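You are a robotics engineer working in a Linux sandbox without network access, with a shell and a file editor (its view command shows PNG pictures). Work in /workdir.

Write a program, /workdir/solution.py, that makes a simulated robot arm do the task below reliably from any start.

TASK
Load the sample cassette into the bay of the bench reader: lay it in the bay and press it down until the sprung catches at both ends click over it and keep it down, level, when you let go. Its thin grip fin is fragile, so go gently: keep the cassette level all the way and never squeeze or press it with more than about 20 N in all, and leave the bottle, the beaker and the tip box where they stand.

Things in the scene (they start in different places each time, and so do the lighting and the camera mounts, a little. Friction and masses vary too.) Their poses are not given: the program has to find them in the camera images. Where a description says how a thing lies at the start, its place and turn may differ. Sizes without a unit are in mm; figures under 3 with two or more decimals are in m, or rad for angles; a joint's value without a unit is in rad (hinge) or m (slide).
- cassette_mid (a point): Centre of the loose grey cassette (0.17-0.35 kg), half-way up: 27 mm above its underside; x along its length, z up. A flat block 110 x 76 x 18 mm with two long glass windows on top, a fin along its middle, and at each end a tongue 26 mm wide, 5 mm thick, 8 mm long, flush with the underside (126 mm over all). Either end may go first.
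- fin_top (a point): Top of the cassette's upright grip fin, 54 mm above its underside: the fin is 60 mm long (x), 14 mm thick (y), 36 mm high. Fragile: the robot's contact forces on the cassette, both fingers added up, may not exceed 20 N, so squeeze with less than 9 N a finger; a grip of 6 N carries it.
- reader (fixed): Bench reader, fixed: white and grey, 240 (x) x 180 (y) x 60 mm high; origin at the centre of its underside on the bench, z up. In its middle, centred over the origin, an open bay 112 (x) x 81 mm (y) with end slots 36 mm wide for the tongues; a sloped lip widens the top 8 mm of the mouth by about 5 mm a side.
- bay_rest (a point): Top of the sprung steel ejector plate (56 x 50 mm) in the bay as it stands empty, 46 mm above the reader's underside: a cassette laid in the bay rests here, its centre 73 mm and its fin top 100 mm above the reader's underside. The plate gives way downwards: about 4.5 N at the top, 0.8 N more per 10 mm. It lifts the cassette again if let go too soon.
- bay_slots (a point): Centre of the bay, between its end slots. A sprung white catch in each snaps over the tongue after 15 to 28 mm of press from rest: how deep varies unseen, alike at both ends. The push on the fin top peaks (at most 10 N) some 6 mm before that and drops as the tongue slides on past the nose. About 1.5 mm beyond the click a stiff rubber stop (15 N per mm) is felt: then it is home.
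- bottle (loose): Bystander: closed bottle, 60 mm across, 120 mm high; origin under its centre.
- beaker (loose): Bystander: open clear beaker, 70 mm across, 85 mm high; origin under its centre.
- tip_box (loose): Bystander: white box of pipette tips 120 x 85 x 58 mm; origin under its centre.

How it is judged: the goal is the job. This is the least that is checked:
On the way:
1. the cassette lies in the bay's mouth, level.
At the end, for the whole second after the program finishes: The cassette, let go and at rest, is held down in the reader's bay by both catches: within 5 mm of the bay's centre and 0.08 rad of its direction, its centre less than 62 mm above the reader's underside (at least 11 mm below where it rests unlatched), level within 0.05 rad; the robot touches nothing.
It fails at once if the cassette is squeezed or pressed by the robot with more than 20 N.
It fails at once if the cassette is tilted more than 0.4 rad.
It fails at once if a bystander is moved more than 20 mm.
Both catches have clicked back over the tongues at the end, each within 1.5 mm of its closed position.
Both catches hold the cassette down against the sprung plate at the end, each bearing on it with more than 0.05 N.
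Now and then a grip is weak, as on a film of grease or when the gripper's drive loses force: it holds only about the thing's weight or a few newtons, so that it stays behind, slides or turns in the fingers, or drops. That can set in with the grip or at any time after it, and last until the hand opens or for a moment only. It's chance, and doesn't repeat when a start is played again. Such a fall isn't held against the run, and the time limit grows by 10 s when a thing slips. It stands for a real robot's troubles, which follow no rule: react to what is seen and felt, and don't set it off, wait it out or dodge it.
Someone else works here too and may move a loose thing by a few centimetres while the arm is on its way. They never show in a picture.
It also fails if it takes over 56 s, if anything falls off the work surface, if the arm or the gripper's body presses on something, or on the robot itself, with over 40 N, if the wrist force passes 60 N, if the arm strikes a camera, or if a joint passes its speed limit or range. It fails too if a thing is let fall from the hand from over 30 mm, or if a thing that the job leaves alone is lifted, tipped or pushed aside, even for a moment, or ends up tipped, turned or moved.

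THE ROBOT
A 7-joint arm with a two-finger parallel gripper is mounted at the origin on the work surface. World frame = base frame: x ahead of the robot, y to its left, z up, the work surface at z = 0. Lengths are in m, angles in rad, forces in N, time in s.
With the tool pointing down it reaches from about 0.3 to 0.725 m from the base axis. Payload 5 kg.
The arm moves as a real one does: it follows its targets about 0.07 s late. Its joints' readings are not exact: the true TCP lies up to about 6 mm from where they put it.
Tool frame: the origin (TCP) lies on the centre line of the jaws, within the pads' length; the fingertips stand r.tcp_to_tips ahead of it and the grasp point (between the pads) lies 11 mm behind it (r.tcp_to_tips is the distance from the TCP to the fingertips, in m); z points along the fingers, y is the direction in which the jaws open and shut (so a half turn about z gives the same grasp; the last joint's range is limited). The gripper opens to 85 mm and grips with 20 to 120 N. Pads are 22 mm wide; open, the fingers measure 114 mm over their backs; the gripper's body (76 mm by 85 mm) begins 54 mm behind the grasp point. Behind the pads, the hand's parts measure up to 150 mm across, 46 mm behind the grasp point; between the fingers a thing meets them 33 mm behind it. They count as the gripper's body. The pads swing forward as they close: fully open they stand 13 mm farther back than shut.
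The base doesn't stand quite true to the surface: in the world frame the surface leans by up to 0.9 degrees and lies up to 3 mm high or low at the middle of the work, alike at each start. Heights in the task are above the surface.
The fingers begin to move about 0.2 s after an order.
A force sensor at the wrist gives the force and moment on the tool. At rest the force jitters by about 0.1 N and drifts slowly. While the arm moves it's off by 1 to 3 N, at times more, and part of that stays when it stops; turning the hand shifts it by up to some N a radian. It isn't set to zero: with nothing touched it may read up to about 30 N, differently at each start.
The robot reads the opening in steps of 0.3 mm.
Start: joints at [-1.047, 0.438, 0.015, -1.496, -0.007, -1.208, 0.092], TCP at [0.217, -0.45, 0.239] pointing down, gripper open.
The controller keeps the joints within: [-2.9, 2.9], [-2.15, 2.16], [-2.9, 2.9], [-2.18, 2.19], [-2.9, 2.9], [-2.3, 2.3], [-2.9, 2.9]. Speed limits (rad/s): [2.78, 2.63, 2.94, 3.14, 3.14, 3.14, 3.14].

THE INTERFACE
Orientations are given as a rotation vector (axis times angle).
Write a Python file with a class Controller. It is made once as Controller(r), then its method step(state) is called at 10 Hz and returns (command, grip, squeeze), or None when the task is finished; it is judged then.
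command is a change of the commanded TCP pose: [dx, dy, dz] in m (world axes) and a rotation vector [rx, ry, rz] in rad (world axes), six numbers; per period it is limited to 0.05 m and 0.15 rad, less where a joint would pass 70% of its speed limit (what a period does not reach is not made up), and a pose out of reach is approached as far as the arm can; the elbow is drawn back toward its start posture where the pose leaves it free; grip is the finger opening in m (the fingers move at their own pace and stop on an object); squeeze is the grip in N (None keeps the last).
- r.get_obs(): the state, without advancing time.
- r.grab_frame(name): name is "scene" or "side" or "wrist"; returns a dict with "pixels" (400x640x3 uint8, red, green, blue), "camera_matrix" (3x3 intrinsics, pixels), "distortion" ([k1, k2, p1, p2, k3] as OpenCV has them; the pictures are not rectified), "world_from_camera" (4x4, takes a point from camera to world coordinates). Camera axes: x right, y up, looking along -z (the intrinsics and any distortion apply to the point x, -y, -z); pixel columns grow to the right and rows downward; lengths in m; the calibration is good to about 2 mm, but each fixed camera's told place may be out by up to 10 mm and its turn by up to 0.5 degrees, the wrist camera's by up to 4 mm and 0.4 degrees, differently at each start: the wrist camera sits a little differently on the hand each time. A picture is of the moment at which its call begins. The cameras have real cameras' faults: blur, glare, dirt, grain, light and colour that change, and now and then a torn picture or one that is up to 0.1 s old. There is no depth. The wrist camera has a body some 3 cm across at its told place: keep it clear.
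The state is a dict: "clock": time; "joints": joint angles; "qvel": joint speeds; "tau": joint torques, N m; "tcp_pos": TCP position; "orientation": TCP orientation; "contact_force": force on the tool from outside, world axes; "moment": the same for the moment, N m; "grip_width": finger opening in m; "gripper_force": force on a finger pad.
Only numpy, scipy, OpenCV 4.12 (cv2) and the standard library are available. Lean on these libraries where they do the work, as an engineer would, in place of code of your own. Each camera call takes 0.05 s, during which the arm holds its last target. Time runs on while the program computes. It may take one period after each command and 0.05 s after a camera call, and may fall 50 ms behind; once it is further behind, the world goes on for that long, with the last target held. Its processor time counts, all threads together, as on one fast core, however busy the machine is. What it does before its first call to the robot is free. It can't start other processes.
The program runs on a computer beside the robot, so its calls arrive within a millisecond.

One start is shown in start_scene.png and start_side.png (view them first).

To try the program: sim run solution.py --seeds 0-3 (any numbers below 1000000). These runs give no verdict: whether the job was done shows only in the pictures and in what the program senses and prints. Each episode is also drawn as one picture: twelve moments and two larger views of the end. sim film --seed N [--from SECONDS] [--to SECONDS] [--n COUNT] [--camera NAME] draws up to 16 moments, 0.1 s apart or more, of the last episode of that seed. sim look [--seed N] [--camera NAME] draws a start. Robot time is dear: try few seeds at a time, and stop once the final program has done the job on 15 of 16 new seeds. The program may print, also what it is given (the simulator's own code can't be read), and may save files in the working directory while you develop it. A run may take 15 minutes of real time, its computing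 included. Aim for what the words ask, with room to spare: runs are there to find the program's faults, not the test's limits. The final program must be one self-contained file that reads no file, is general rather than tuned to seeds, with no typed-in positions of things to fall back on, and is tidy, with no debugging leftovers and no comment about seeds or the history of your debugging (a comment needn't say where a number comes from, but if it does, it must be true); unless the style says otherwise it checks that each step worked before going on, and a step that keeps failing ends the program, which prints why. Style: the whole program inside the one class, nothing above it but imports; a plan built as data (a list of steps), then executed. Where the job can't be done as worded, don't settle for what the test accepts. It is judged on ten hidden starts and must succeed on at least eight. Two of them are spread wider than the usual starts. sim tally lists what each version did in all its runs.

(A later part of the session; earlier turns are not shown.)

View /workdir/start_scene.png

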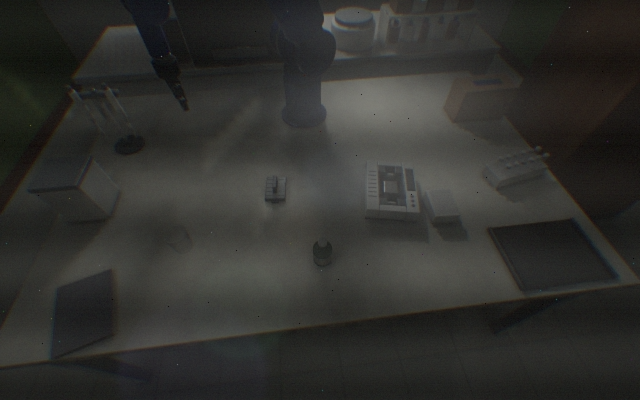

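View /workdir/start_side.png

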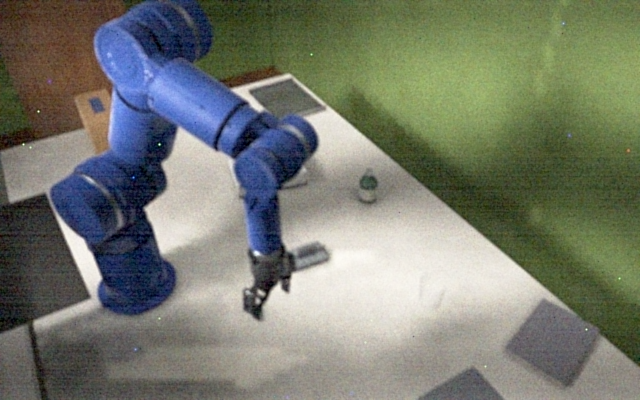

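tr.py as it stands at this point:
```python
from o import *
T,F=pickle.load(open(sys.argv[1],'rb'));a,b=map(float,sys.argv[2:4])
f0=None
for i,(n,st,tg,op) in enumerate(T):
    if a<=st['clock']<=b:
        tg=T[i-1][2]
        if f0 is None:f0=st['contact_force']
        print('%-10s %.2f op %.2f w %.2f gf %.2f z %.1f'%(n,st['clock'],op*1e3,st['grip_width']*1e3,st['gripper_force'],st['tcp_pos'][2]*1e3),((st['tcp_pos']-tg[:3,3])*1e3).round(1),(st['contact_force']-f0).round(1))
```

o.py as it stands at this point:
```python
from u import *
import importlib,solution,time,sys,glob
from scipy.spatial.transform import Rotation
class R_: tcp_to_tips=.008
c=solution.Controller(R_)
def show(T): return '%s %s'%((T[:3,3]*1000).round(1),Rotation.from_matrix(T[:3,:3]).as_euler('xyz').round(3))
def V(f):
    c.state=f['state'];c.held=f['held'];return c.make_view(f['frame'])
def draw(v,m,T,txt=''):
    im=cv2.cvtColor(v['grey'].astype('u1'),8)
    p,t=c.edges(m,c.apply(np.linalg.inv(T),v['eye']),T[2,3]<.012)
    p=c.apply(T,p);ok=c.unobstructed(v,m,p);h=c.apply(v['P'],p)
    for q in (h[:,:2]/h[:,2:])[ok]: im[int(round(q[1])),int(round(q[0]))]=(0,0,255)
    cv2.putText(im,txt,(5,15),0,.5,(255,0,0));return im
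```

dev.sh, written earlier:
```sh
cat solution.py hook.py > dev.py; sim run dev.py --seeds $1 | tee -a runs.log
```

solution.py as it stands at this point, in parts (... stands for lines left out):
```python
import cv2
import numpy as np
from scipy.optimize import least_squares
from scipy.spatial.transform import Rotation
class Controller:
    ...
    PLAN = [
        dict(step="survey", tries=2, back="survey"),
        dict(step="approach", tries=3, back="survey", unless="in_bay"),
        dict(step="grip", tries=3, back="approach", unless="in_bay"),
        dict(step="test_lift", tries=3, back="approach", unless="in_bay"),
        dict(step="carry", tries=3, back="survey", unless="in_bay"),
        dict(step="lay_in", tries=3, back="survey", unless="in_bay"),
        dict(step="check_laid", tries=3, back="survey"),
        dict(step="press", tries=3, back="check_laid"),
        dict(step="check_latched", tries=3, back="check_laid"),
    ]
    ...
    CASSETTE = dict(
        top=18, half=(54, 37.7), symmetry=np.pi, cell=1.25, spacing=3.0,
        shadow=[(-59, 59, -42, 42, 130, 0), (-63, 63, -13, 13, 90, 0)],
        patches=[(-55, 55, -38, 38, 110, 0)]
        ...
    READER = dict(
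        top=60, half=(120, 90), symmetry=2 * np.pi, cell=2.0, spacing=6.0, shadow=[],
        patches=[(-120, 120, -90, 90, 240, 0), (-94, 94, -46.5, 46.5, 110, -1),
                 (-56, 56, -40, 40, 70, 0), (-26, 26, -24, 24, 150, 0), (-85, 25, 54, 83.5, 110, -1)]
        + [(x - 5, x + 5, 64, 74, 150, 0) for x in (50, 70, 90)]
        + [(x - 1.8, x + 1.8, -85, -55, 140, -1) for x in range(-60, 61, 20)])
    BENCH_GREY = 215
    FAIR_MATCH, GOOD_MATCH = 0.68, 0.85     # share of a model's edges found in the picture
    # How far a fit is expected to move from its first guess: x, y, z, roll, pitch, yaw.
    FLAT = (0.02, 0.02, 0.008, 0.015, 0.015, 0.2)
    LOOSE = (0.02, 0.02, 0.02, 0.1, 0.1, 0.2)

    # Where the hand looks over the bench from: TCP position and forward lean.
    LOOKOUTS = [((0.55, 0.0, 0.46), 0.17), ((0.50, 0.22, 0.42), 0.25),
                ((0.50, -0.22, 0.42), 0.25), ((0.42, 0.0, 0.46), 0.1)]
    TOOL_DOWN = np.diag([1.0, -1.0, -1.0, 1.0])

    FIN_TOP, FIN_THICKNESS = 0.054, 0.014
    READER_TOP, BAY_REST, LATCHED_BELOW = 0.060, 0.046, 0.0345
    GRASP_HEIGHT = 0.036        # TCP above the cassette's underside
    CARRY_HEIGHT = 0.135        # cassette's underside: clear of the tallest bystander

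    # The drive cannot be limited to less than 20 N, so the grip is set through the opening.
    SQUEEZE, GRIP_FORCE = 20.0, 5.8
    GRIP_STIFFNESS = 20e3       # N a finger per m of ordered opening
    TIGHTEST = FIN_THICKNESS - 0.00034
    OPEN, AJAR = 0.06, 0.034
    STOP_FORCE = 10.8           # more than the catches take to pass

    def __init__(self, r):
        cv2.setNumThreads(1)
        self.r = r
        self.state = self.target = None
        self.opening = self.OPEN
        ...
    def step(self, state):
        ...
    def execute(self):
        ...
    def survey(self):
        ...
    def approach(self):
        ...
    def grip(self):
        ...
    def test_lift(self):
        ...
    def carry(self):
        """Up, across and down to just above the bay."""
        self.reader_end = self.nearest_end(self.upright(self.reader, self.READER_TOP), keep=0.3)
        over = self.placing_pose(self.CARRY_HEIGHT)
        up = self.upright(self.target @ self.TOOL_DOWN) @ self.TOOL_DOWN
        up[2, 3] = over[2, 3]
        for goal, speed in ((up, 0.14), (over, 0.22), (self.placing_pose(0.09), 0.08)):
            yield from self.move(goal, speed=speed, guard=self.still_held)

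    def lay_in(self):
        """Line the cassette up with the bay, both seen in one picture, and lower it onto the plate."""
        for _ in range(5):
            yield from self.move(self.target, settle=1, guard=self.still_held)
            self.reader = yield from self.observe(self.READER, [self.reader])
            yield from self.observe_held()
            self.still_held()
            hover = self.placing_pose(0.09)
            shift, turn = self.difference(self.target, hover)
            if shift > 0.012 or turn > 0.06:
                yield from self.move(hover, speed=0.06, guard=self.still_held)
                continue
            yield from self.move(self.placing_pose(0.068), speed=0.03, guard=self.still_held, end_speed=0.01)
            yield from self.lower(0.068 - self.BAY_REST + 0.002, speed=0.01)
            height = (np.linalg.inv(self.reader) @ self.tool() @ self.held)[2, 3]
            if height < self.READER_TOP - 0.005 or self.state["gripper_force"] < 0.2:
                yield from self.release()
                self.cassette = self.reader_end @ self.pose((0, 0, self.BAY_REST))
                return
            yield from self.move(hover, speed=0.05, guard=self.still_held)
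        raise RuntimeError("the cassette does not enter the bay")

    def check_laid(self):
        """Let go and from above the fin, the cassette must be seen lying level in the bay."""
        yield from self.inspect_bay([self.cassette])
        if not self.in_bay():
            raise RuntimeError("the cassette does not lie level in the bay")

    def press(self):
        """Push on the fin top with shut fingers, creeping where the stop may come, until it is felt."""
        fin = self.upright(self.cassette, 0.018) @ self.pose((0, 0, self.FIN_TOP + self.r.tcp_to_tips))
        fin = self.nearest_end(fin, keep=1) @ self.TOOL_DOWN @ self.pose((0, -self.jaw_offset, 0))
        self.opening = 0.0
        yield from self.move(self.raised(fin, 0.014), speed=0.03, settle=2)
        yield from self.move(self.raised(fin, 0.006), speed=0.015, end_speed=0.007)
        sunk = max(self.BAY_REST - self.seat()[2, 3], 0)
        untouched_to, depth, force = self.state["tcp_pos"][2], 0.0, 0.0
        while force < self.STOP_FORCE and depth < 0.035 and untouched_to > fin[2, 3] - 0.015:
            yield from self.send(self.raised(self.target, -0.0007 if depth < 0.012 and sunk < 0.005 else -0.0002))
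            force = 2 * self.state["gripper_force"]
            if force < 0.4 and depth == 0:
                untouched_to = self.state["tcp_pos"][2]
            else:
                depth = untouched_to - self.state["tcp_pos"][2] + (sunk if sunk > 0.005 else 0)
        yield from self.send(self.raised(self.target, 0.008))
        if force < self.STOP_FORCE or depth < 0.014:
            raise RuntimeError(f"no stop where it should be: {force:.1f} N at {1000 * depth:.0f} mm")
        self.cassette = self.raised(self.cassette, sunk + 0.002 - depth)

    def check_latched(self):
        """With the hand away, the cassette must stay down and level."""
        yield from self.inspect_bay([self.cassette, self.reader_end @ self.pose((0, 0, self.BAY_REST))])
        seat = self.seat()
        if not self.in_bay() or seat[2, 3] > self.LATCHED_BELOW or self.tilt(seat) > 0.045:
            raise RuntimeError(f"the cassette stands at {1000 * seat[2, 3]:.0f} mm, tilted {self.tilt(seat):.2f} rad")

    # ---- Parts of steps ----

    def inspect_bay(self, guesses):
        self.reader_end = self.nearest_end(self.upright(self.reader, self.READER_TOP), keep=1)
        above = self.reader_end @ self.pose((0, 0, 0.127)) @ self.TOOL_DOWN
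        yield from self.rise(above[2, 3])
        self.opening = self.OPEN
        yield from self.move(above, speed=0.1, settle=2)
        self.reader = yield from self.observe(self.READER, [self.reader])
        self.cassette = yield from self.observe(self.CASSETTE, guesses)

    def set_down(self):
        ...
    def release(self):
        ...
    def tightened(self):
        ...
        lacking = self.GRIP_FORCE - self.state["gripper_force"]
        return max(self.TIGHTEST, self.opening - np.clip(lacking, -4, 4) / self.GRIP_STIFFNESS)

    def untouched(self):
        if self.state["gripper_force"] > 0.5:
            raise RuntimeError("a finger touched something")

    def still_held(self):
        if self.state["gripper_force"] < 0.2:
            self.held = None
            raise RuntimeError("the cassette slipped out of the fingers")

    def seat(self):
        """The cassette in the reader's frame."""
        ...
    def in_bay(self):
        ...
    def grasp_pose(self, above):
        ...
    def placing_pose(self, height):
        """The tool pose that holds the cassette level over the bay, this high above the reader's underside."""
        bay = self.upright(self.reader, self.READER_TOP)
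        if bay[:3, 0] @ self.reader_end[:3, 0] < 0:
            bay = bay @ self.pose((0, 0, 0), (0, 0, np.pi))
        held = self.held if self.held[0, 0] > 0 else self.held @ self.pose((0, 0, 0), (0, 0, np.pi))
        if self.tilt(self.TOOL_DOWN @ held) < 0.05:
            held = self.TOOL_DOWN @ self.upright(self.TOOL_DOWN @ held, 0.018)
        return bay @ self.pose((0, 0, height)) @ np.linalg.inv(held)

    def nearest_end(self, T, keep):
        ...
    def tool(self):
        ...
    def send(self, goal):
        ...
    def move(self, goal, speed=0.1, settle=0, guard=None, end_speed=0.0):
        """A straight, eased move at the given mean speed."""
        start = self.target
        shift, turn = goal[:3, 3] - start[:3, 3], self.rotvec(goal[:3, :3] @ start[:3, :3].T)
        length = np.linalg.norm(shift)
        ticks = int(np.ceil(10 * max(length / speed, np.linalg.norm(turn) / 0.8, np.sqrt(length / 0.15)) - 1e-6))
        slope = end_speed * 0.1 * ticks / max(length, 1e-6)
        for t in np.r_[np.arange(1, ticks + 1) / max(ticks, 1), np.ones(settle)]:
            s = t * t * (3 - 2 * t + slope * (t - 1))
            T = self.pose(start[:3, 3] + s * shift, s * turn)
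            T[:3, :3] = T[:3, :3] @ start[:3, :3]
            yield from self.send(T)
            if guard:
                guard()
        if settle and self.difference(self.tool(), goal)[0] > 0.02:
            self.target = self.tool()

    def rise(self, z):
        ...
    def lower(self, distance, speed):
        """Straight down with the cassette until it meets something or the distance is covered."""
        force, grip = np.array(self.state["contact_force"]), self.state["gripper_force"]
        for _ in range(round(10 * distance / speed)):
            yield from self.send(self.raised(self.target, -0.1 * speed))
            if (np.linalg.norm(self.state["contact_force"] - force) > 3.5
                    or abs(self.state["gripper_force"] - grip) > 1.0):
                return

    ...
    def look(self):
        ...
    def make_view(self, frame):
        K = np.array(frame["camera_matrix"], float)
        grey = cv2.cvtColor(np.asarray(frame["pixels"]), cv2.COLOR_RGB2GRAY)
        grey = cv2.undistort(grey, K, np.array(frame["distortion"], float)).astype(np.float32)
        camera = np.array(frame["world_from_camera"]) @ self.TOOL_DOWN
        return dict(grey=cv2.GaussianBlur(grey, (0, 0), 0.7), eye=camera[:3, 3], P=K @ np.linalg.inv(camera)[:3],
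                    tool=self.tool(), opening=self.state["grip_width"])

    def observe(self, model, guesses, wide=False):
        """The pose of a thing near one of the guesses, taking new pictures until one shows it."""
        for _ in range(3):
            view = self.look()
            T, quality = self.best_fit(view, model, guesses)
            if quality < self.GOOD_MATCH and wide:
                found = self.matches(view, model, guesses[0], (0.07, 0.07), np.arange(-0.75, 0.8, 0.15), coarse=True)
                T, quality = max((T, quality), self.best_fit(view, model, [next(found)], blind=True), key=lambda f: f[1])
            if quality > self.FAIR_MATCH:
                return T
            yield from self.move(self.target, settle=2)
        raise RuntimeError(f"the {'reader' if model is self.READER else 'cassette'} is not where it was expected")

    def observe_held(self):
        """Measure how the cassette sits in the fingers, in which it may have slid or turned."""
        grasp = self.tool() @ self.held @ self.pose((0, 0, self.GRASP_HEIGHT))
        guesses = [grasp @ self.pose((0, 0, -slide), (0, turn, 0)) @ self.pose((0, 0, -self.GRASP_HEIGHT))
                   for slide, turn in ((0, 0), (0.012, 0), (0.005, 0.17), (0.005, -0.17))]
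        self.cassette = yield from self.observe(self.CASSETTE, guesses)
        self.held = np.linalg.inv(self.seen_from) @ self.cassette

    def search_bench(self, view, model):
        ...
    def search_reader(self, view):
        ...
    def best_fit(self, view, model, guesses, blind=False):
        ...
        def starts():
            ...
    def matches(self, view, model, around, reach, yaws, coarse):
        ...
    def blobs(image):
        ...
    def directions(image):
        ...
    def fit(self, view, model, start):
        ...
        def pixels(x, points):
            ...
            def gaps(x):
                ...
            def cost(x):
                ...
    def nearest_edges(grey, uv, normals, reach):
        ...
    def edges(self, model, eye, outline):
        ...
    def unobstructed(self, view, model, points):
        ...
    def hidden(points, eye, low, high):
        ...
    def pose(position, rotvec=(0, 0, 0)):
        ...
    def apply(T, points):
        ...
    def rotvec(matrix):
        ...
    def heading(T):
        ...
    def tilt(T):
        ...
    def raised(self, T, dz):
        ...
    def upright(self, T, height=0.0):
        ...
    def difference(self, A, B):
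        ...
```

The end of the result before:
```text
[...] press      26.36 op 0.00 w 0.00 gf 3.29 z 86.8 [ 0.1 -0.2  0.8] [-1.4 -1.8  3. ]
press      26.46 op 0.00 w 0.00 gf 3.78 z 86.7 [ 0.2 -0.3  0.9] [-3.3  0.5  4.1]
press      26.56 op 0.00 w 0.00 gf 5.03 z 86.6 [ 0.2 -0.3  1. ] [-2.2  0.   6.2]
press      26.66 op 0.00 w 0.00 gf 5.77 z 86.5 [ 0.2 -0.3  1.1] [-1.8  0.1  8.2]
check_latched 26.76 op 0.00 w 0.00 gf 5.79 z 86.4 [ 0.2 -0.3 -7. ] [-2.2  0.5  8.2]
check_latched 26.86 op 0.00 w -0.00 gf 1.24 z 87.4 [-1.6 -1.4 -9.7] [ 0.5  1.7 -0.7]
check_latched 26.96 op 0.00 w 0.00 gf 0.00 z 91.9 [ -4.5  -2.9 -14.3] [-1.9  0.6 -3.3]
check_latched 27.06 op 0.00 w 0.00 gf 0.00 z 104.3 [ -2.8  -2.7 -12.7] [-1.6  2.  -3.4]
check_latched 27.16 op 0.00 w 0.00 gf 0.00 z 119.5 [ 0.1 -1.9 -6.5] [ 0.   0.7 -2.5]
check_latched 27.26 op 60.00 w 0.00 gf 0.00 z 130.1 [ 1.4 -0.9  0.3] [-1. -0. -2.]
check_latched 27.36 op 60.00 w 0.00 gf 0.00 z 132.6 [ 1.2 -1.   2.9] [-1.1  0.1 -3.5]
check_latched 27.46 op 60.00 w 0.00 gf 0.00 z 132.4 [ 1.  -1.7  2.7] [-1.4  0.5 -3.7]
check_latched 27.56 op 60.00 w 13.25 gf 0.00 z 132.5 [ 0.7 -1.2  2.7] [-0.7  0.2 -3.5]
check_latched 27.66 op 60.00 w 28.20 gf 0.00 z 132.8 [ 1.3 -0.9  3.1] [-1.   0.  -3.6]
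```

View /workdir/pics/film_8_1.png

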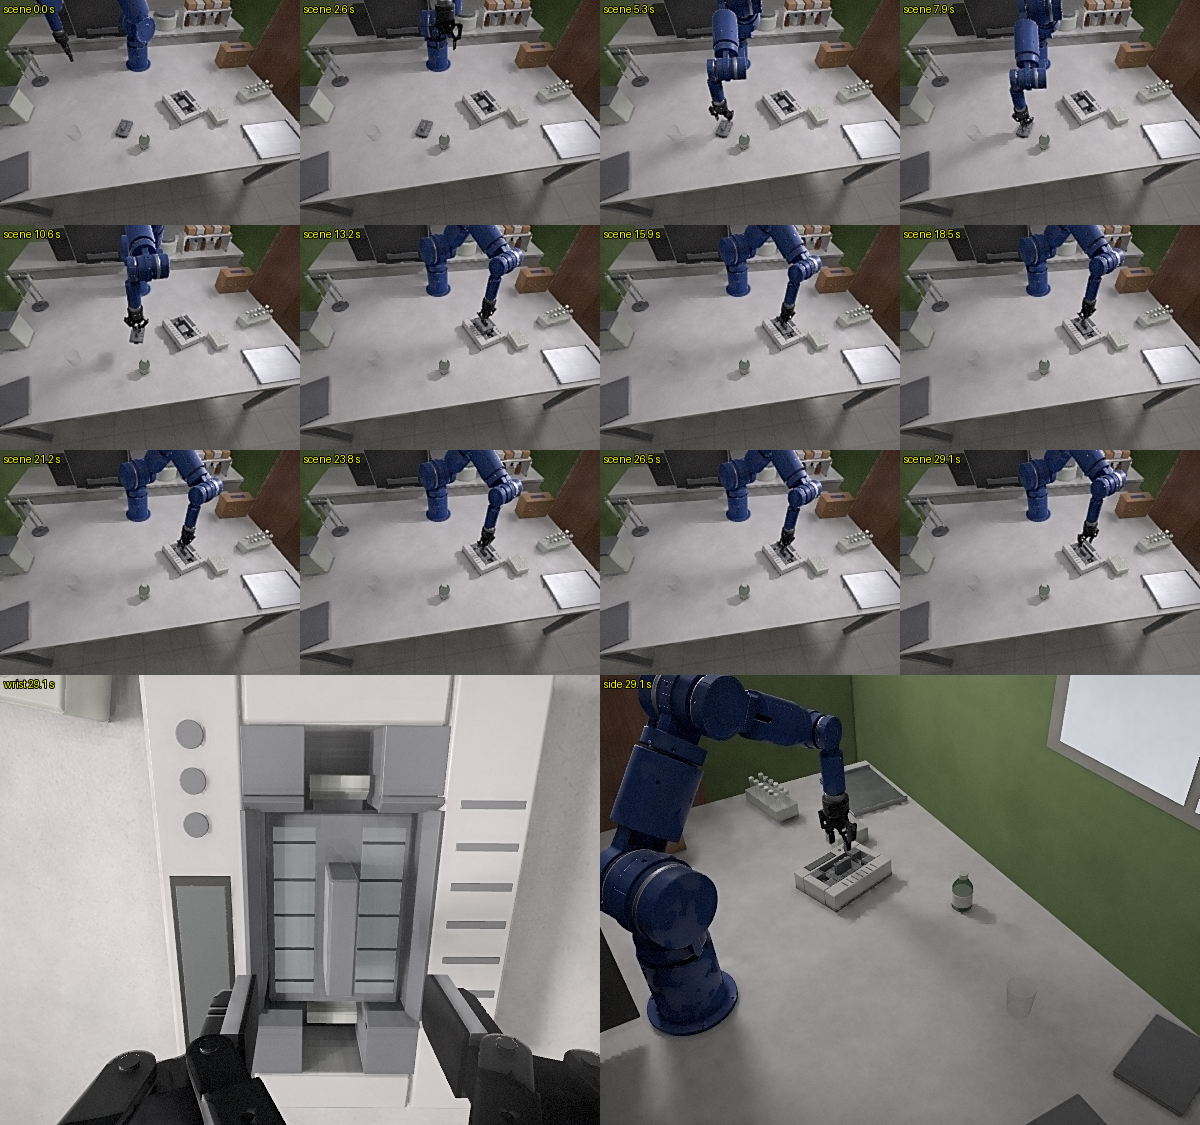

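```bash
cd /workdir; cat >> hook.py <<'E'
    def lower(s,distance,speed):
        f0=np.array(s.state['contact_force']); yield from Base.lower(s,distance,speed)
        print('   lower: F tool',(s.target[:3,:3].T@(s.state['contact_force']-f0)).round(1),'err',(s.target[:3,:3].T@(s.state['tcp_pos']-s.target[:3,3])*1e3).round(1),'rel',show(np.linalg.inv(s.reader)@s.tool()@s.held))
E
python3 tr.py d/r_1846_23422.pk 14.9 15.7;python3 tr.py d/r_9353_23423.pk 14.8 15.6; sh dev.sh 3-8 | grep -v picture
```

```text
lay_in     14.90 op 13.76 w 13.82 gf 6.32 z 89.4 [-0.1 -0.3  1.1] [0. 0. 0.]
lay_in     15.00 op 13.76 w 13.82 gf 6.34 z 88.3 [-0.1 -0.3  1.1] [-0.   0.   0.2]
lay_in     15.10 op 13.76 w 13.82 gf 6.35 z 87.3 [-0.  -0.3  1.1] [0.  0.8 0.8]
lay_in     15.20 op 13.76 w 13.82 gf 6.35 z 86.3 [-0.  -0.3  1.1] [-0.3  0.1  0.5]
lay_in     15.30 op 13.76 w 13.82 gf 6.36 z 85.3 [ 0.  -0.3  1.1] [-0.4  0.4  0.5]
lay_in     15.40 op 13.76 w 13.82 gf 6.37 z 84.4 [ 0.  -0.3  1.1] [-0.4  0.3  0.9]
lay_in     15.50 op 34.00 w 13.82 gf 6.97 z 83.5 [ 0.  -0.3  1.3] [-1.3  1.   5.2]
lay_in     15.60 op 34.00 w 13.82 gf 6.96 z 82.8 [ 0.  -0.3  0.6] [-0.9  0.6  5.1]
lay_in     15.70 op 34.00 w 13.82 gf 6.97 z 82.6 [ 0.  -0.3  0.4] [-1.2  1.   5.2]
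lay_in     14.84 op 13.76 w 13.82 gf 6.67 z 89.7 [-0.1 -0.2  1.2] [0. 0. 0.]
lay_in     14.94 op 13.76 w 13.82 gf 6.42 z 88.6 [-0.2 -0.2  1.2] [ 0.5 -0.6 -1.6]
lay_in     15.04 op 13.76 w 13.82 gf 6.42 z 87.6 [-0.1 -0.2  1.1] [ 0.5 -0.4 -1.3]
lay_in     15.14 op 13.76 w 13.82 gf 6.43 z 86.6 [-0.1 -0.1  1.2] [ 0.7  0.1 -1.2]
lay_in     15.24 op 13.76 w 13.82 gf 6.46 z 85.6 [-0.1 -0.2  1.2] [-0.1  0.4 -1.4]
lay_in     15.34 op 13.76 w 13.82 gf 6.53 z 84.6 [-0.3 -0.9  1.2] [-0.2  0.5 -1. ]
lay_in     15.44 op 34.00 w 13.82 gf 7.14 z 83.7 [-0.3 -1.1  1.3] [-0.9  1.4  3.5]
lay_in     15.54 op 34.00 w 13.82 gf 7.14 z 83.0 [-0.3 -1.1  0.6] [-1.2  1.   3.1]
seed 3: ran (30.39 s, 0.64 s of it while the program computed)
  peaks (forces smoothed over 0.04 s; joint_speed as a share of its limit): {'wrist_N': 11.71, 'joint_speed': 0.22}; upsets: ['cassette was moved 25 mm at 3.9 s']
  printed:
    survey        0.0-2.3 peak 0.0 q R0.98 C0.85 C [ 543.4 -237.5    3.1] [-0.005  0.002  2.25 ] R [516.7 278.3   3.7] [ 0.015 -0.002  0.052]
    approach      2.3-7.2 peak 0.0 q C0.86 C0.92 C0.94 
    grip          7.2-8.9 peak 12.6 q  
    test_lift     8.9-9.6 peak 12.6 q C0.93 open 13.76 gf 6.3 jaw -0.9
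    carry         9.6-13.6 peak 12.7 q  open 13.76 gf 6.3 jaw -0.9
       lower: F tool [-4.5 -0.  -5.5] err [ 0.2  0.2 -1.4] rel [ 0.1 -0.4 45.4] [ 0.015 -0.008  3.142]
    lay_in        13.6-17.4 peak 14.2 q R0.98 C0.95 
    check_laid    17.4-18.3 peak 0.0 q R0.93 C0.95 seat [-0.4 -0.2 44.9] [-0.007  0.001 -0.001]
    press         18.3-28.1 peak 11.5 q  
    check_latched 28.1-29.0 peak 3.0 q R0.93 C0.96 seat [-1.9 -2.  24. ] [-0.008  0.005  0.002]
    29.0 s: the cassette is latched in the reader.
    d/r_2536_23505.pk
seed 4: ran (28.02 s, 0.17 s of it while the program computed)
  peaks (forces smoothed over 0.04 s; joint_speed as a share of its limit): {'wrist_N': 11.84, 'joint_speed': 0.33}
  printed:
    survey        0.0-2.3 peak 0.0 q R0.96 C0.98 C [501.4  91.5  -0.4] [-0.001  0.003  2.272] R [682.3 -97.5  -1.9] [-0.007  0.011 -0.294]
    approach      2.3-6.5 peak 0.0 q C0.91 C0.87 C0.85 
    grip          6.5-8.3 peak 12.8 q  
    test_lift     8.3-9.0 peak 12.8 q C0.96 open 13.78 gf 6.4 jaw -1.0
    carry         9.0-11.9 peak 12.9 q  open 13.78 gf 6.4 jaw -1.0
       lower: F tool [-2.5 -0.7 -4.8] err [ 0.1  0.3 -1.2] rel [ 0.2 -0.3 45.2] [ 0.003  0.001 -3.141]
    lay_in        11.9-15.7 peak 14.3 q R0.90 C0.95 
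    check_laid    15.7-16.7 peak 0.0 q R0.91 C0.95 seat [-0.4 -0.4 44.9] [-0.002  0.007 -0.   ]
    press         16.7-25.8 peak 11.3 q  
    check_latched 25.8-26.7 peak 7.6 q R0.94 C0.96 seat [-2.1 -0.5 23.6] [-0.003  0.011  0.002]
    26.7 s: the cassette is latched in the reader.
    d/r_3152_23503.pk
seed 5: ran (31.43 s, 0.68 s of it while the program computed)
  peaks (forces smoothed over 0.04 s; joint_speed as a share of its limit): {'wrist_N': 11.42, 'joint_speed': 0.25}
  printed:
    survey        0.0-2.3 peak 0.0 q R1.00 C0.85 C [ 610.6 -284.9    9. ] [ 0.005 -0.008  2.258] R [462.7  98.6   1.3] [ 0.004 -0.006 -0.157]
    approach      2.3-7.4 peak 0.0 q C0.96 C0.96 C0.87 
    grip          7.4-9.2 peak 12.8 q  
    test_lift     9.2-9.9 peak 12.8 q C0.95 open 13.78 gf 6.4 jaw -0.1
    carry         9.9-13.4 peak 12.9 q  open 13.78 gf 6.4 jaw -0.1
       lower: F tool [-3.4  0.3 -5.4] err [ 0.1  0.3 -1.2] rel [-0.1 -0.5 45.2] [ 0.011 -0.009 -3.142]
    lay_in        13.4-17.3 peak 14.3 q R0.89 C0.95 
    check_laid    17.3-18.3 peak 0.0 q R0.92 C0.96 seat [-0.3 -0.4 45. ] [-0.003  0.001 -0.002]
    press         18.3-29.1 peak 10.9 q  
    check_latched 29.1-30.1 peak 3.9 q R0.93 C0.97 seat [-1.7 -1.1 20.7] [-0.005  0.001 -0.001]
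    30.1 s: the cassette is latched in the reader.
    d/r_4465_23507.pk
seed 6: ran (27.06 s, 0.21 s of it while the program computed)
  peaks (forces smoothed over 0.04 s; joint_speed as a share of its limit): {'wrist_N': 12.39, 'joint_speed': 0.22}
  printed:
    survey        0.0-2.3 peak 0.0 q R0.96 C0.86 C [530.9 168.6   2.4] [0.004 0.005 0.025] R [ 523.3 -192.4    2.2] [ 0.001 -0.003 -0.088]
    approach      2.3-6.7 peak 0.0 q C0.93 C0.96 C0.97 
    grip          6.7-8.4 peak 12.5 q  
    test_lift     8.4-9.1 peak 12.5 q C0.93 open 13.75 gf 6.2 jaw 0.3
    carry         9.1-12.4 peak 12.5 q  open 13.75 gf 6.2 jaw 0.3
       lower: F tool [-1.4 -0.4 -1.5] err [ 0.   0.3 -1.1] rel [ 0.2 -0.3 45.1] [-0.    -0.005 -0.   ]
    lay_in        12.4-16.1 peak 13.7 q R0.99 C0.94 
    check_laid    16.1-17.0 peak 0.0 q R0.93 C0.95 seat [-0.6 -0.4 44.9] [-0.002  0.012  0.   ]
    press         17.0-24.9 peak 11.6 q  
    check_latched 24.9-25.7 peak 1.2 q R0.97 C0.95 seat [-2.  -0.5 28.5] [-0.006  0.008  0.002]
    25.7 s: the cassette is latched in the reader.
    d/r_4337_23504.pk
seed 7: ran (30.96 s, 0.21 s of it while the program computed)
  peaks (forces smoothed over 0.04 s; joint_speed as a share of its limit): {'wrist_N': 12.32, 'joint_speed': 0.35}
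  printed:
    survey        0.0-2.3 peak 0.0 q R1.00 C0.95 C [ 544.5 -163.7    1.4] [-0.002 -0.     0.311] R [427.9 172.5   5.2] [ 0.001  0.001 -0.196]
    approach      2.3-6.7 peak 0.0 q C0.94 C0.96 C0.93 
    grip          6.7-8.4 peak 12.6 q  
    test_lift     8.4-9.1 peak 12.6 q C0.92 open 13.76 gf 6.3 jaw -2.4
    carry         9.1-12.4 peak 12.7 q  open 13.76 gf 6.3 jaw -2.4
       lower: F tool [-2.2 -0.  -5.1] err [-0.   0.3 -1.1] rel [-0.2 -0.4 45.1] [-0.008  0.013 -0.   ]
    lay_in        12.4-16.3 peak 13.9 q R0.88 C0.95 
    check_laid    16.3-17.3 peak 0.0 q R0.89 C0.95 seat [-0.6 -0.8 45.2] [-0.004  0.002 -0.004]
    press         17.3-28.6 peak 12.0 q  
    check_latched 28.6-29.6 peak 3.7 q R0.92 C0.97 seat [-2.1 -2.2 21.2] [-0.009  0.011  0.003]
    29.6 s: the cassette is latched in the reader.
    d/r_9650_23548.pk
seed 8: ran (34.95 s, 0.7 s of it while the program computed)
  peaks (forces smoothed over 0.04 s; joint_speed as a share of its limit): {'wrist_N': 12.47, 'joint_speed': 0.41}; upsets: ['cassette was moved 16 mm at 7.9 s']
  printed:
    survey        0.0-6.4 peak 0.0 q R0.26 C0.86 R0.12 R0.97 C [495.6  83.7   2.8] [-0.001  0.003  2.667] R [ 416.8 -187.1    2.2] [ 0.005 -0.008  0.195]
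    approach      6.4-10.7 peak 0.0 q C0.94 C0.95 C0.93 
    grip          10.7-12.4 peak 12.5 q  
    test_lift     12.4-13.1 peak 12.5 q C0.95 open 13.76 gf 6.3 jaw -2.3
    carry         13.1-16.2 peak 12.6 q  open 13.76 gf 6.3 jaw -2.3
       lower: F tool [-0.8 -0.6 -4. ] err [ 0.   0.4 -1.2] rel [-0.  -0.6 45.2] [ 0.013 -0.007  3.142]
    lay_in        16.2-20.0 peak 13.8 q R0.99 C0.92 
    check_laid    20.0-21.0 peak 0.0 q R0.95 C0.95 seat [-0.7 -0.5 44.6] [-0.004  0.007 -0.001]
    press         21.0-32.4 peak 12.1 q  
    check_latched 32.4-33.4 peak 2.7 q R0.99 C0.96 seat [-2.2  0.8 20.5] [-0.008  0.012  0.001]
    33.4 s: the cassette is latched in the reader.
    d/r_9116_23554.pk
6 run
```

```bash
cd /workdir; cat > t6.py <<'E'
from o import *
ims=[]
for n in 'r_9116_23554 r_2536_23505 r_4465_23507 r_3152_23503 r_9650_23548 r_4337_23504'.split():
    T,F=pickle.load(open('d/%s.pk'%n,'rb')); ims.append(F[0]['frame']['pixels'][...,::-1])
    g=np.array([2*t[1]['gripper_force'] for t in T if t[0]=='press']); print(n,g[:-12].max(),g[-12:].round(1), np.abs([t[1]['joints'] for t in T]).max(0),min(abs(t[1]['joints'][3]) for t in T))
cv2.imwrite('m.png',grid(ims,2))
E
python3 t6.py
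```

View /workdir/m.png

```text
r_9116_23554 6.081775049792668 [ 4.1  4.2  4.2  4.2  4.2  4.2  4.2  4.2  7.3  8.6 10.3 12.1] [1.0467 0.7465 0.4647 1.815  0.2288 1.6401 0.7529] 1.0707629367926788
r_2536_23505 5.273051532567479 [ 3.2  3.2  3.2  3.2  3.2  3.3  3.3  3.3  7.8  8.3  9.7 11.4] [1.0467 0.83   0.4647 1.61   0.1779 1.6402 0.6527] 1.070516173174943
r_4465_23507 4.818181490991265 [ 2.1  3.   3.   3.   3.   3.1  3.1  3.1  5.8  7.6  9.2 10.9] [1.0467 1.0208 0.4647 1.7829 0.1729 1.6402 0.5921] 0.8934837730455066
r_3152_23503 5.36325319621028 [ 3.4  3.4  3.4  3.4  3.5  3.5  5.8  6.6  7.6  8.9 10.  11.2] [1.0467 0.9961 0.4647 1.688  0.239  1.6398 1.1865] 0.8295231871037728
r_9650_23548 5.753812396433204 [ 3.5  3.6  3.6  3.6  3.6  3.6  3.6  3.8  7.   8.5 10.2 12. ] [1.0467 0.8082 0.4647 1.7935 0.1581 1.6399 0.6529] 1.0715122126307002
r_4337_23504 4.696691259741783 [ 2.9  2.9  2.9  3.   3.   3.   3.   5.6  6.8  8.   9.8 11.4] [1.0467 0.7883 0.4647 1.61   0.1629 1.6399 0.4872] 1.071514898204666
```

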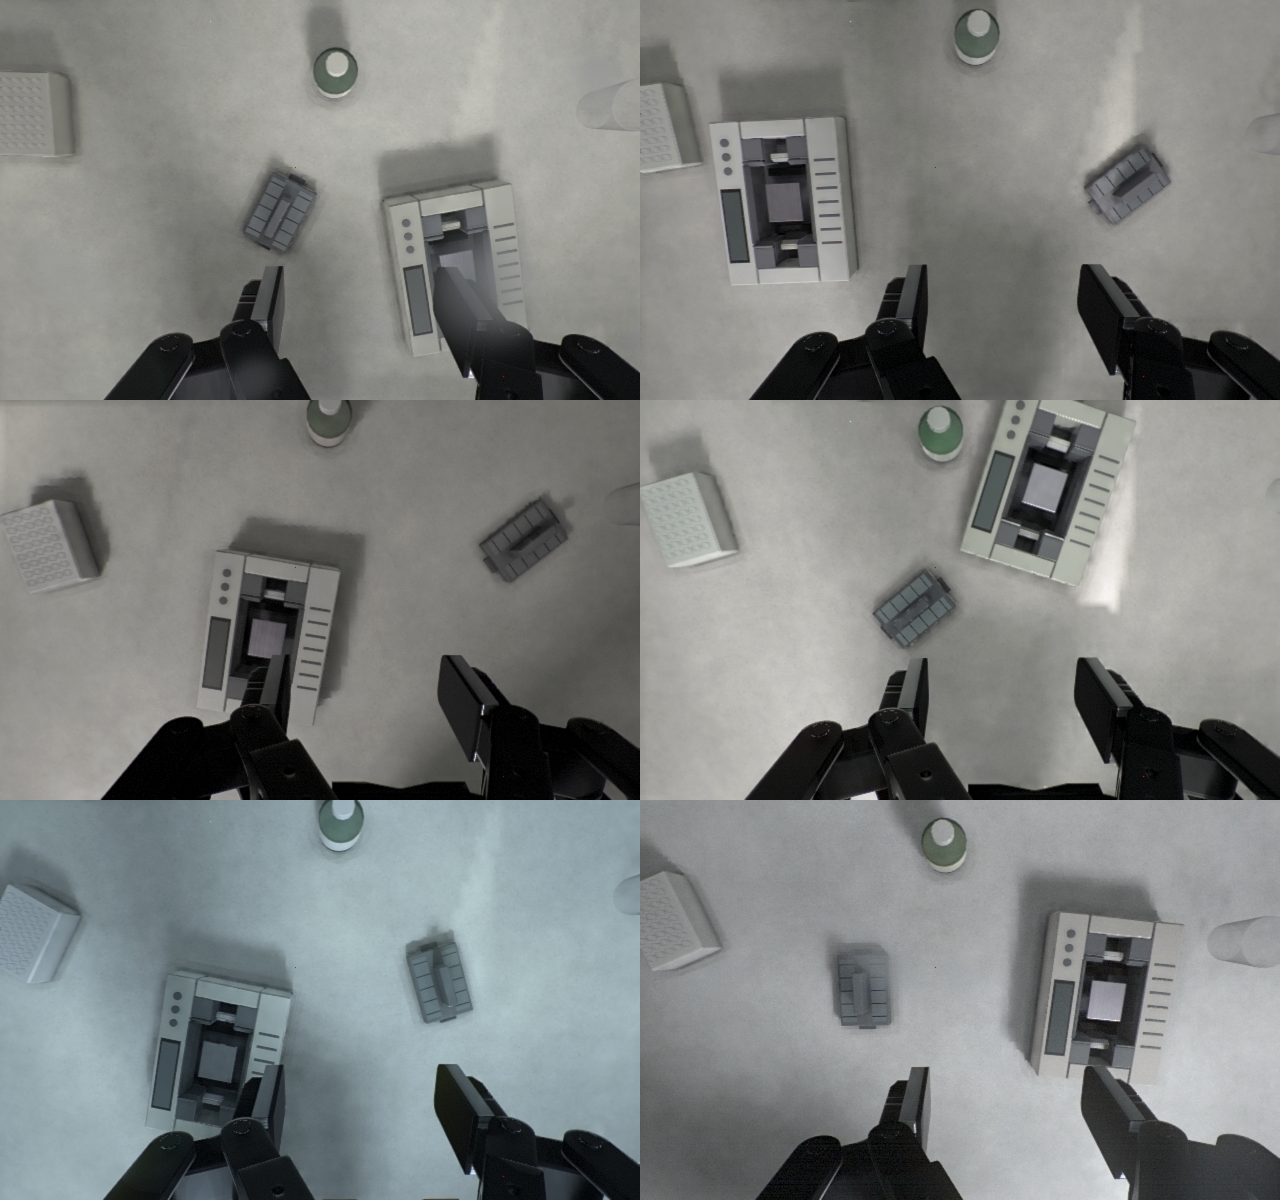

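```bash
cd /workdir; python3 - <<'E'
s=open('solution.py').read()
def rep(a,b):
    global s
    assert s.count(a)==1,a
    s=s.replace(a,b)
rep('''[((0.55, 0.0, 0.46), 0.17), ((0.50, 0.22, 0.42), 0.25),
                ((0.50, -0.22, 0.42), 0.25), ((0.42, 0.0, 0.46), 0.1)]''','''[((0.54, 0.0, 0.48), 0.17), ((0.43, 0.0, 0.48), 0.12),
                ((0.50, -0.22, 0.42), 0.27), ((0.50, 0.22, 0.42), 0.27)]''')
rep("STOP_FORCE = 10.8           #","STOP_FORCE = 11.5           #")
rep("    FAIR_MATCH, GOOD_MATCH = 0.68, 0.85     # share of a model's edges found in the picture\n",
"    # Share of a model's edges found in the picture; a faint match can only confirm an expected pose.\n    FAINT_MATCH, FAIR_MATCH, GOOD_MATCH = 0.45, 0.66, 0.85\n")
rep('''            if quality > self.FAIR_MATCH:
                return T
            yield''','''            shift, turn = self.difference(T, guesses[0])
            if quality > (self.FAINT_MATCH if shift < 0.008 and turn < 0.05 else self.FAIR_MATCH):
                return T
            yield''')
rep("        camera = np.array(frame","        grey *= self.BENCH_GREY / max(np.percentile(grey[::8, ::8], 80), 20)\n        camera = np.array(frame")
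rep("    CARRY_HEIGHT = 0.135 ","    HOVER_HEIGHT = 0.09         # cassette's underside during the last look at the bay\n    FIT_BIAS = 0.001            # the fits put the cassette this much too far from the bay's camera end\n    CARRY_HEIGHT = 0.135 ")
s=s.replace("placing_pose(0.09)","placing_pose(self.HOVER_HEIGHT)")
rep("return bay @ self.pose((0, 0, height))","return bay @ self.pose((-self.FIT_BIAS, 0, height))")
rep('"""Line the cassette up with the bay, both seen in one picture, and lower it onto the plate."""','"""Line the cassette up with the bay, both seen from one place, and lower it onto the plate."""')
rep("self.move(self.target, settle=1, guard","self.move(self.target, settle=2, guard")
rep('''            if (np.linalg.norm(self.state["contact_force"] - force) > 3.5
                    or abs(self.state["gripper_force"] - grip) > 1.0):''','''            if (np.linalg.norm(self.state["contact_force"] - force) > 3.5 or not self.holding()
                    or self.state["gripper_force"] > grip + 1.0):''')
rep('''or self.state["gripper_force"] < 0.2:
                yield from self.release()''','''or not self.holding():
                yield from self.release()''')
rep('''    def still_held(self):
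        if self.state["gripper_force"] < 0.2:''','''    def holding(self):
        return self.state["gripper_force"] > 0.2

    def still_held(self):
        if not self.holding():''')
rep("yield from self.inspect_bay([self.cassette])","yield from self.inspect_bay()")
rep("yield from self.inspect_bay([self.cassette, self.reader_end @ self.pose((0, 0, self.BAY_REST))])","yield from self.inspect_bay()")
rep("def inspect_bay(self, guesses):","def inspect_bay(self):")
rep('''        self.cassette = yield from self.observe(self.CASSETTE, guesses)

    def set_down''','''        seats = [self.raised(self.reader_end, self.BAY_REST - depth) for depth in (0, 0.022)]
        self.cassette = yield from self.observe(self.CASSETTE, [self.cassette] + seats)

    def set_down''')
rep('''            force = 2 * self.state["gripper_force"]
''','''            force = max(2 * self.state["gripper_force"], self.state["contact_force"][2] - unloaded - 3.0)
''')
rep('''        untouched_to, depth, force =''','''        unloaded = self.state["contact_force"][2]
        untouched_to, depth, force =''')
rep("goal)[0] > 0.02:","goal)[0] > 0.012:")
open('solution.py','w').write(s)
E
cat > t7.py <<'E'
from o import *
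from multiprocessing import Pool
def deg(im,k,rng):
    im=im.astype('f4')
    if k==1: im=cv2.GaussianBlur(im,(0,0),1.3)
    if k==2: im=im*.4+rng.normal(0,3,im.shape)
    if k==3:
        y,x=np.mgrid[:400,:640];a=.8*np.exp(-((x-rng.uniform(300,420))**2+(y-rng.uniform(150,250))**2)/(2*45**2))[...,None]
        im=cv2.GaussianBlur(im,(0,0),3)*a*.4+a*.6*130+im*(1-a)
    return im.clip(0,255).astype('u1')
def run(n):
    T,F=pickle.load(open('d/%s.pk'%n,'rb'));rng=np.random.default_rng(0);out=''
    for k in range(4):
        out+='\n%s %d '%(n[2:6],k)
        for f in F:
            g=dict(f,frame=dict(f['frame'],pixels=deg(f['frame']['pixels'],k,rng)));v=V(g)
            for m,gs,(P,q) in f['fits'][-1:] if f['name']!='survey' else f['fits']:
                if q<.7:continue
                M=c.READER if m=='R' else c.CASSETTE
                if f['name']=='survey':
                    Q=c.search_bench(v,M); q=1
                    if Q is None: out+=m+'MISS     ';continue
                else: Q,q=c.best_fit(v,M,gs)
                out+='%s%.2f/%.1f '%(m,q,np.linalg.norm(Q[:2,3]-P[:2,3])*1e3)
    return out
print(''.join(Pool(4).map(run,'r_9116_23554 r_2536_23505 r_4465_23507 r_3152_23503 r_9650_23548 r_4337_23504 r_1846_23422'.split())))
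E
OMP_NUM_THREADS=1 OPENBLAS_NUM_THREADS=1 python3 t7.py
```

```text

9116 0 C1.00/0.1 R1.00/0.0 C0.94/0.0 C0.95/0.0 C0.93/0.0 C0.95/0.0 R0.99/0.0 C0.92/0.0 R0.95/0.0 C0.95/0.0 R0.99/0.0 C0.96/0.0 
9116 1 CMISS     R1.00/0.4 C0.95/0.3 C0.93/0.2 C0.90/0.2 C0.95/0.1 R0.99/0.4 C0.93/0.0 R0.92/0.5 C0.88/0.1 R0.99/0.4 C0.88/0.2 
9116 2 C1.00/0.1 R1.00/0.0 C0.93/0.0 C0.93/0.0 C0.92/0.1 C0.94/0.1 R0.98/0.1 C0.92/0.1 R0.95/0.0 C0.95/0.0 R0.99/0.0 C0.96/0.1 
9116 3 C1.00/0.0 R1.00/0.0 C0.94/0.0 C0.95/0.0 C0.93/0.0 C0.95/0.0 R0.99/0.0 C0.92/0.0 R0.95/0.0 C0.95/0.0 R0.99/0.0 C0.95/0.0 
2536 0 R1.00/0.0 C1.00/0.1 C0.87/0.0 C0.93/0.0 C0.94/0.0 C0.93/0.0 R0.98/0.0 C0.95/0.0 R0.93/0.0 C0.95/0.0 R0.93/0.0 C0.96/0.0 
2536 1 R1.00/1.4 CMISS     C0.66/0.3 C0.88/0.2 C0.89/0.4 C0.92/0.1 R0.94/0.5 C0.95/0.0 R0.92/0.6 C0.91/0.1 R0.93/0.5 C0.93/0.0 
2536 2 R1.00/0.1 C1.00/0.2 C0.88/0.0 C0.92/0.0 C0.93/0.0 C0.92/0.1 R0.98/0.1 C0.95/0.1 R0.92/0.0 C0.95/0.0 R0.94/0.1 C0.96/0.1 
2536 3 R1.00/0.0 C1.00/0.0 C0.86/0.0 C0.92/0.0 C0.94/0.0 C0.93/0.0 R0.98/0.0 C0.95/0.0 R0.92/0.0 C0.95/0.1 R0.93/0.0 C0.96/0.0 
4465 0 R1.00/0.0 C1.00/0.1 C0.96/0.0 C0.96/0.0 C0.88/0.0 C0.95/0.0 R0.89/0.0 C0.95/0.0 R0.92/0.0 C0.96/0.0 R0.93/0.0 C0.97/0.0 
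4465 1 R1.00/0.5 CMISS     C0.88/0.1 C0.96/0.2 C0.92/0.2 C0.94/0.1 R0.89/0.3 C0.92/0.2 R0.92/0.2 C0.66/3.9 R0.92/0.2 C0.89/0.4 
4465 2 R1.00/0.1 C1.00/0.2 C0.93/0.0 C0.95/0.0 C0.90/0.0 C0.96/0.1 R0.90/0.1 C0.95/0.1 R0.93/0.0 C0.94/0.2 R0.93/0.0 C0.94/0.0 
4465 3 RMISS     C1.00/0.1 C0.96/0.0 C0.96/0.0 C0.88/0.0 C0.95/0.0 R0.90/0.0 C0.95/0.0 R0.92/0.0 C0.95/0.1 R0.93/0.0 C0.97/0.0 
3152 0 R1.00/0.0 C1.00/0.0 C0.91/0.0 C0.87/0.0 C0.85/0.0 C0.96/0.0 R0.90/0.0 C0.95/0.0 R0.91/0.0 C0.95/0.0 R0.94/0.0 C0.96/0.0 
3152 1 R1.00/0.3 CMISS     C0.94/0.2 C0.88/0.1 C0.84/0.1 C0.96/0.1 R0.95/0.4 C0.94/0.1 R0.92/0.5 C0.87/0.1 R0.95/0.1 C0.87/0.3 
3152 2 R1.00/0.0 C1.00/0.0 C0.92/0.0 C0.86/0.0 C0.84/0.0 C0.96/0.0 R0.92/0.0 C0.94/0.0 R0.90/0.0 C0.94/0.0 R0.94/0.1 C0.96/0.0 
3152 3 R1.00/0.0 C1.00/0.0 C0.90/0.0 C0.87/0.0 C0.86/0.0 C0.96/0.0 R0.88/0.0 C0.95/0.0 R0.91/0.1 C0.95/0.0 R0.93/0.1 C0.96/0.0 
9650 0 R1.00/0.0 C1.00/0.0 C0.95/0.0 C0.97/0.0 C0.94/0.0 C0.92/0.0 R0.87/0.0 C0.95/0.0 R0.89/0.0 C0.95/0.0 R0.92/0.0 C0.97/0.0 
9650 1 R1.00/0.4 CMISS     C0.79/0.5 C0.94/0.2 C0.93/0.1 C0.91/0.1 R0.94/0.2 C0.95/0.1 R0.85/0.2 C0.94/0.1 R0.94/0.2 C0.95/0.1 
9650 2 R1.00/0.1 C1.00/0.1 C0.92/0.2 C0.95/0.0 C0.92/0.0 C0.92/0.2 R0.96/0.2 C0.94/0.0 R0.87/0.1 C0.96/0.0 R0.91/0.1 C0.97/0.0 
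9650 3 R1.00/0.1 C1.00/0.1 C0.95/0.0 C0.95/0.0 C0.93/0.0 C0.91/0.0 R0.89/0.0 C0.95/0.0 R0.89/0.0 C0.95/0.0 R0.94/0.0 C0.98/0.0 
4337 0 R1.00/0.0 C1.00/0.0 C0.94/0.0 C0.96/0.0 C0.97/0.0 C0.93/0.0 R0.99/0.0 C0.94/0.0 R0.93/0.0 C0.95/0.0 R0.97/0.0 C0.95/0.0 
4337 1 R1.00/0.2 CMISS     C0.82/0.2 C0.89/0.1 C0.92/0.1 C0.92/0.1 R0.92/0.3 C0.91/0.1 R0.94/0.5 C0.88/0.1 R0.94/0.1 C0.84/0.4 
4337 2 R1.00/0.1 C1.00/0.4 C0.93/0.1 C0.95/0.1 C0.94/0.0 C0.91/0.1 R0.96/0.1 C0.92/0.2 R0.91/0.0 C0.94/0.1 R0.96/0.0 C0.94/0.0 
4337 3 R1.00/0.0 C1.00/0.0 C0.89/0.0 C0.93/0.0 C0.96/0.0 C0.92/0.0 R0.98/0.0 C0.90/0.0 R0.93/0.0 C0.94/0.1 R0.96/0.0 C0.93/0.1 
1846 0 R1.00/0.0 C1.00/0.0 C0.96/0.0 C0.96/0.0 C0.90/0.0 C0.95/0.0 R0.98/0.0 C0.90/0.0 R0.98/0.0 C0.95/0.0 R1.00/0.0 C0.97/0.0 
1846 1 R1.00/0.2 CMISS     C0.85/0.2 C0.94/0.1 C0.94/0.2 C0.96/0.1 R0.99/0.3 C0.91/0.2 R0.95/0.7 C0.84/0.1 R0.99/0.2 C0.96/0.2 
1846 2 R1.00/0.0 C1.00/0.0 C0.96/0.1 C0.96/0.0 C0.90/0.0 C0.96/0.0 R0.98/0.0 C0.90/0.0 R0.98/0.0 C0.96/0.0 R1.00/0.1 C0.96/0.0 
1846 3 R1.00/0.0 C1.00/0.0 C0.96/0.0 C0.96/0.0 C0.90/0.0 C0.95/0.0 R0.99/0.0 C0.90/0.0 R0.98/0.0 C0.95/0.0 R0.99/0.0 C0.96/0.0
```

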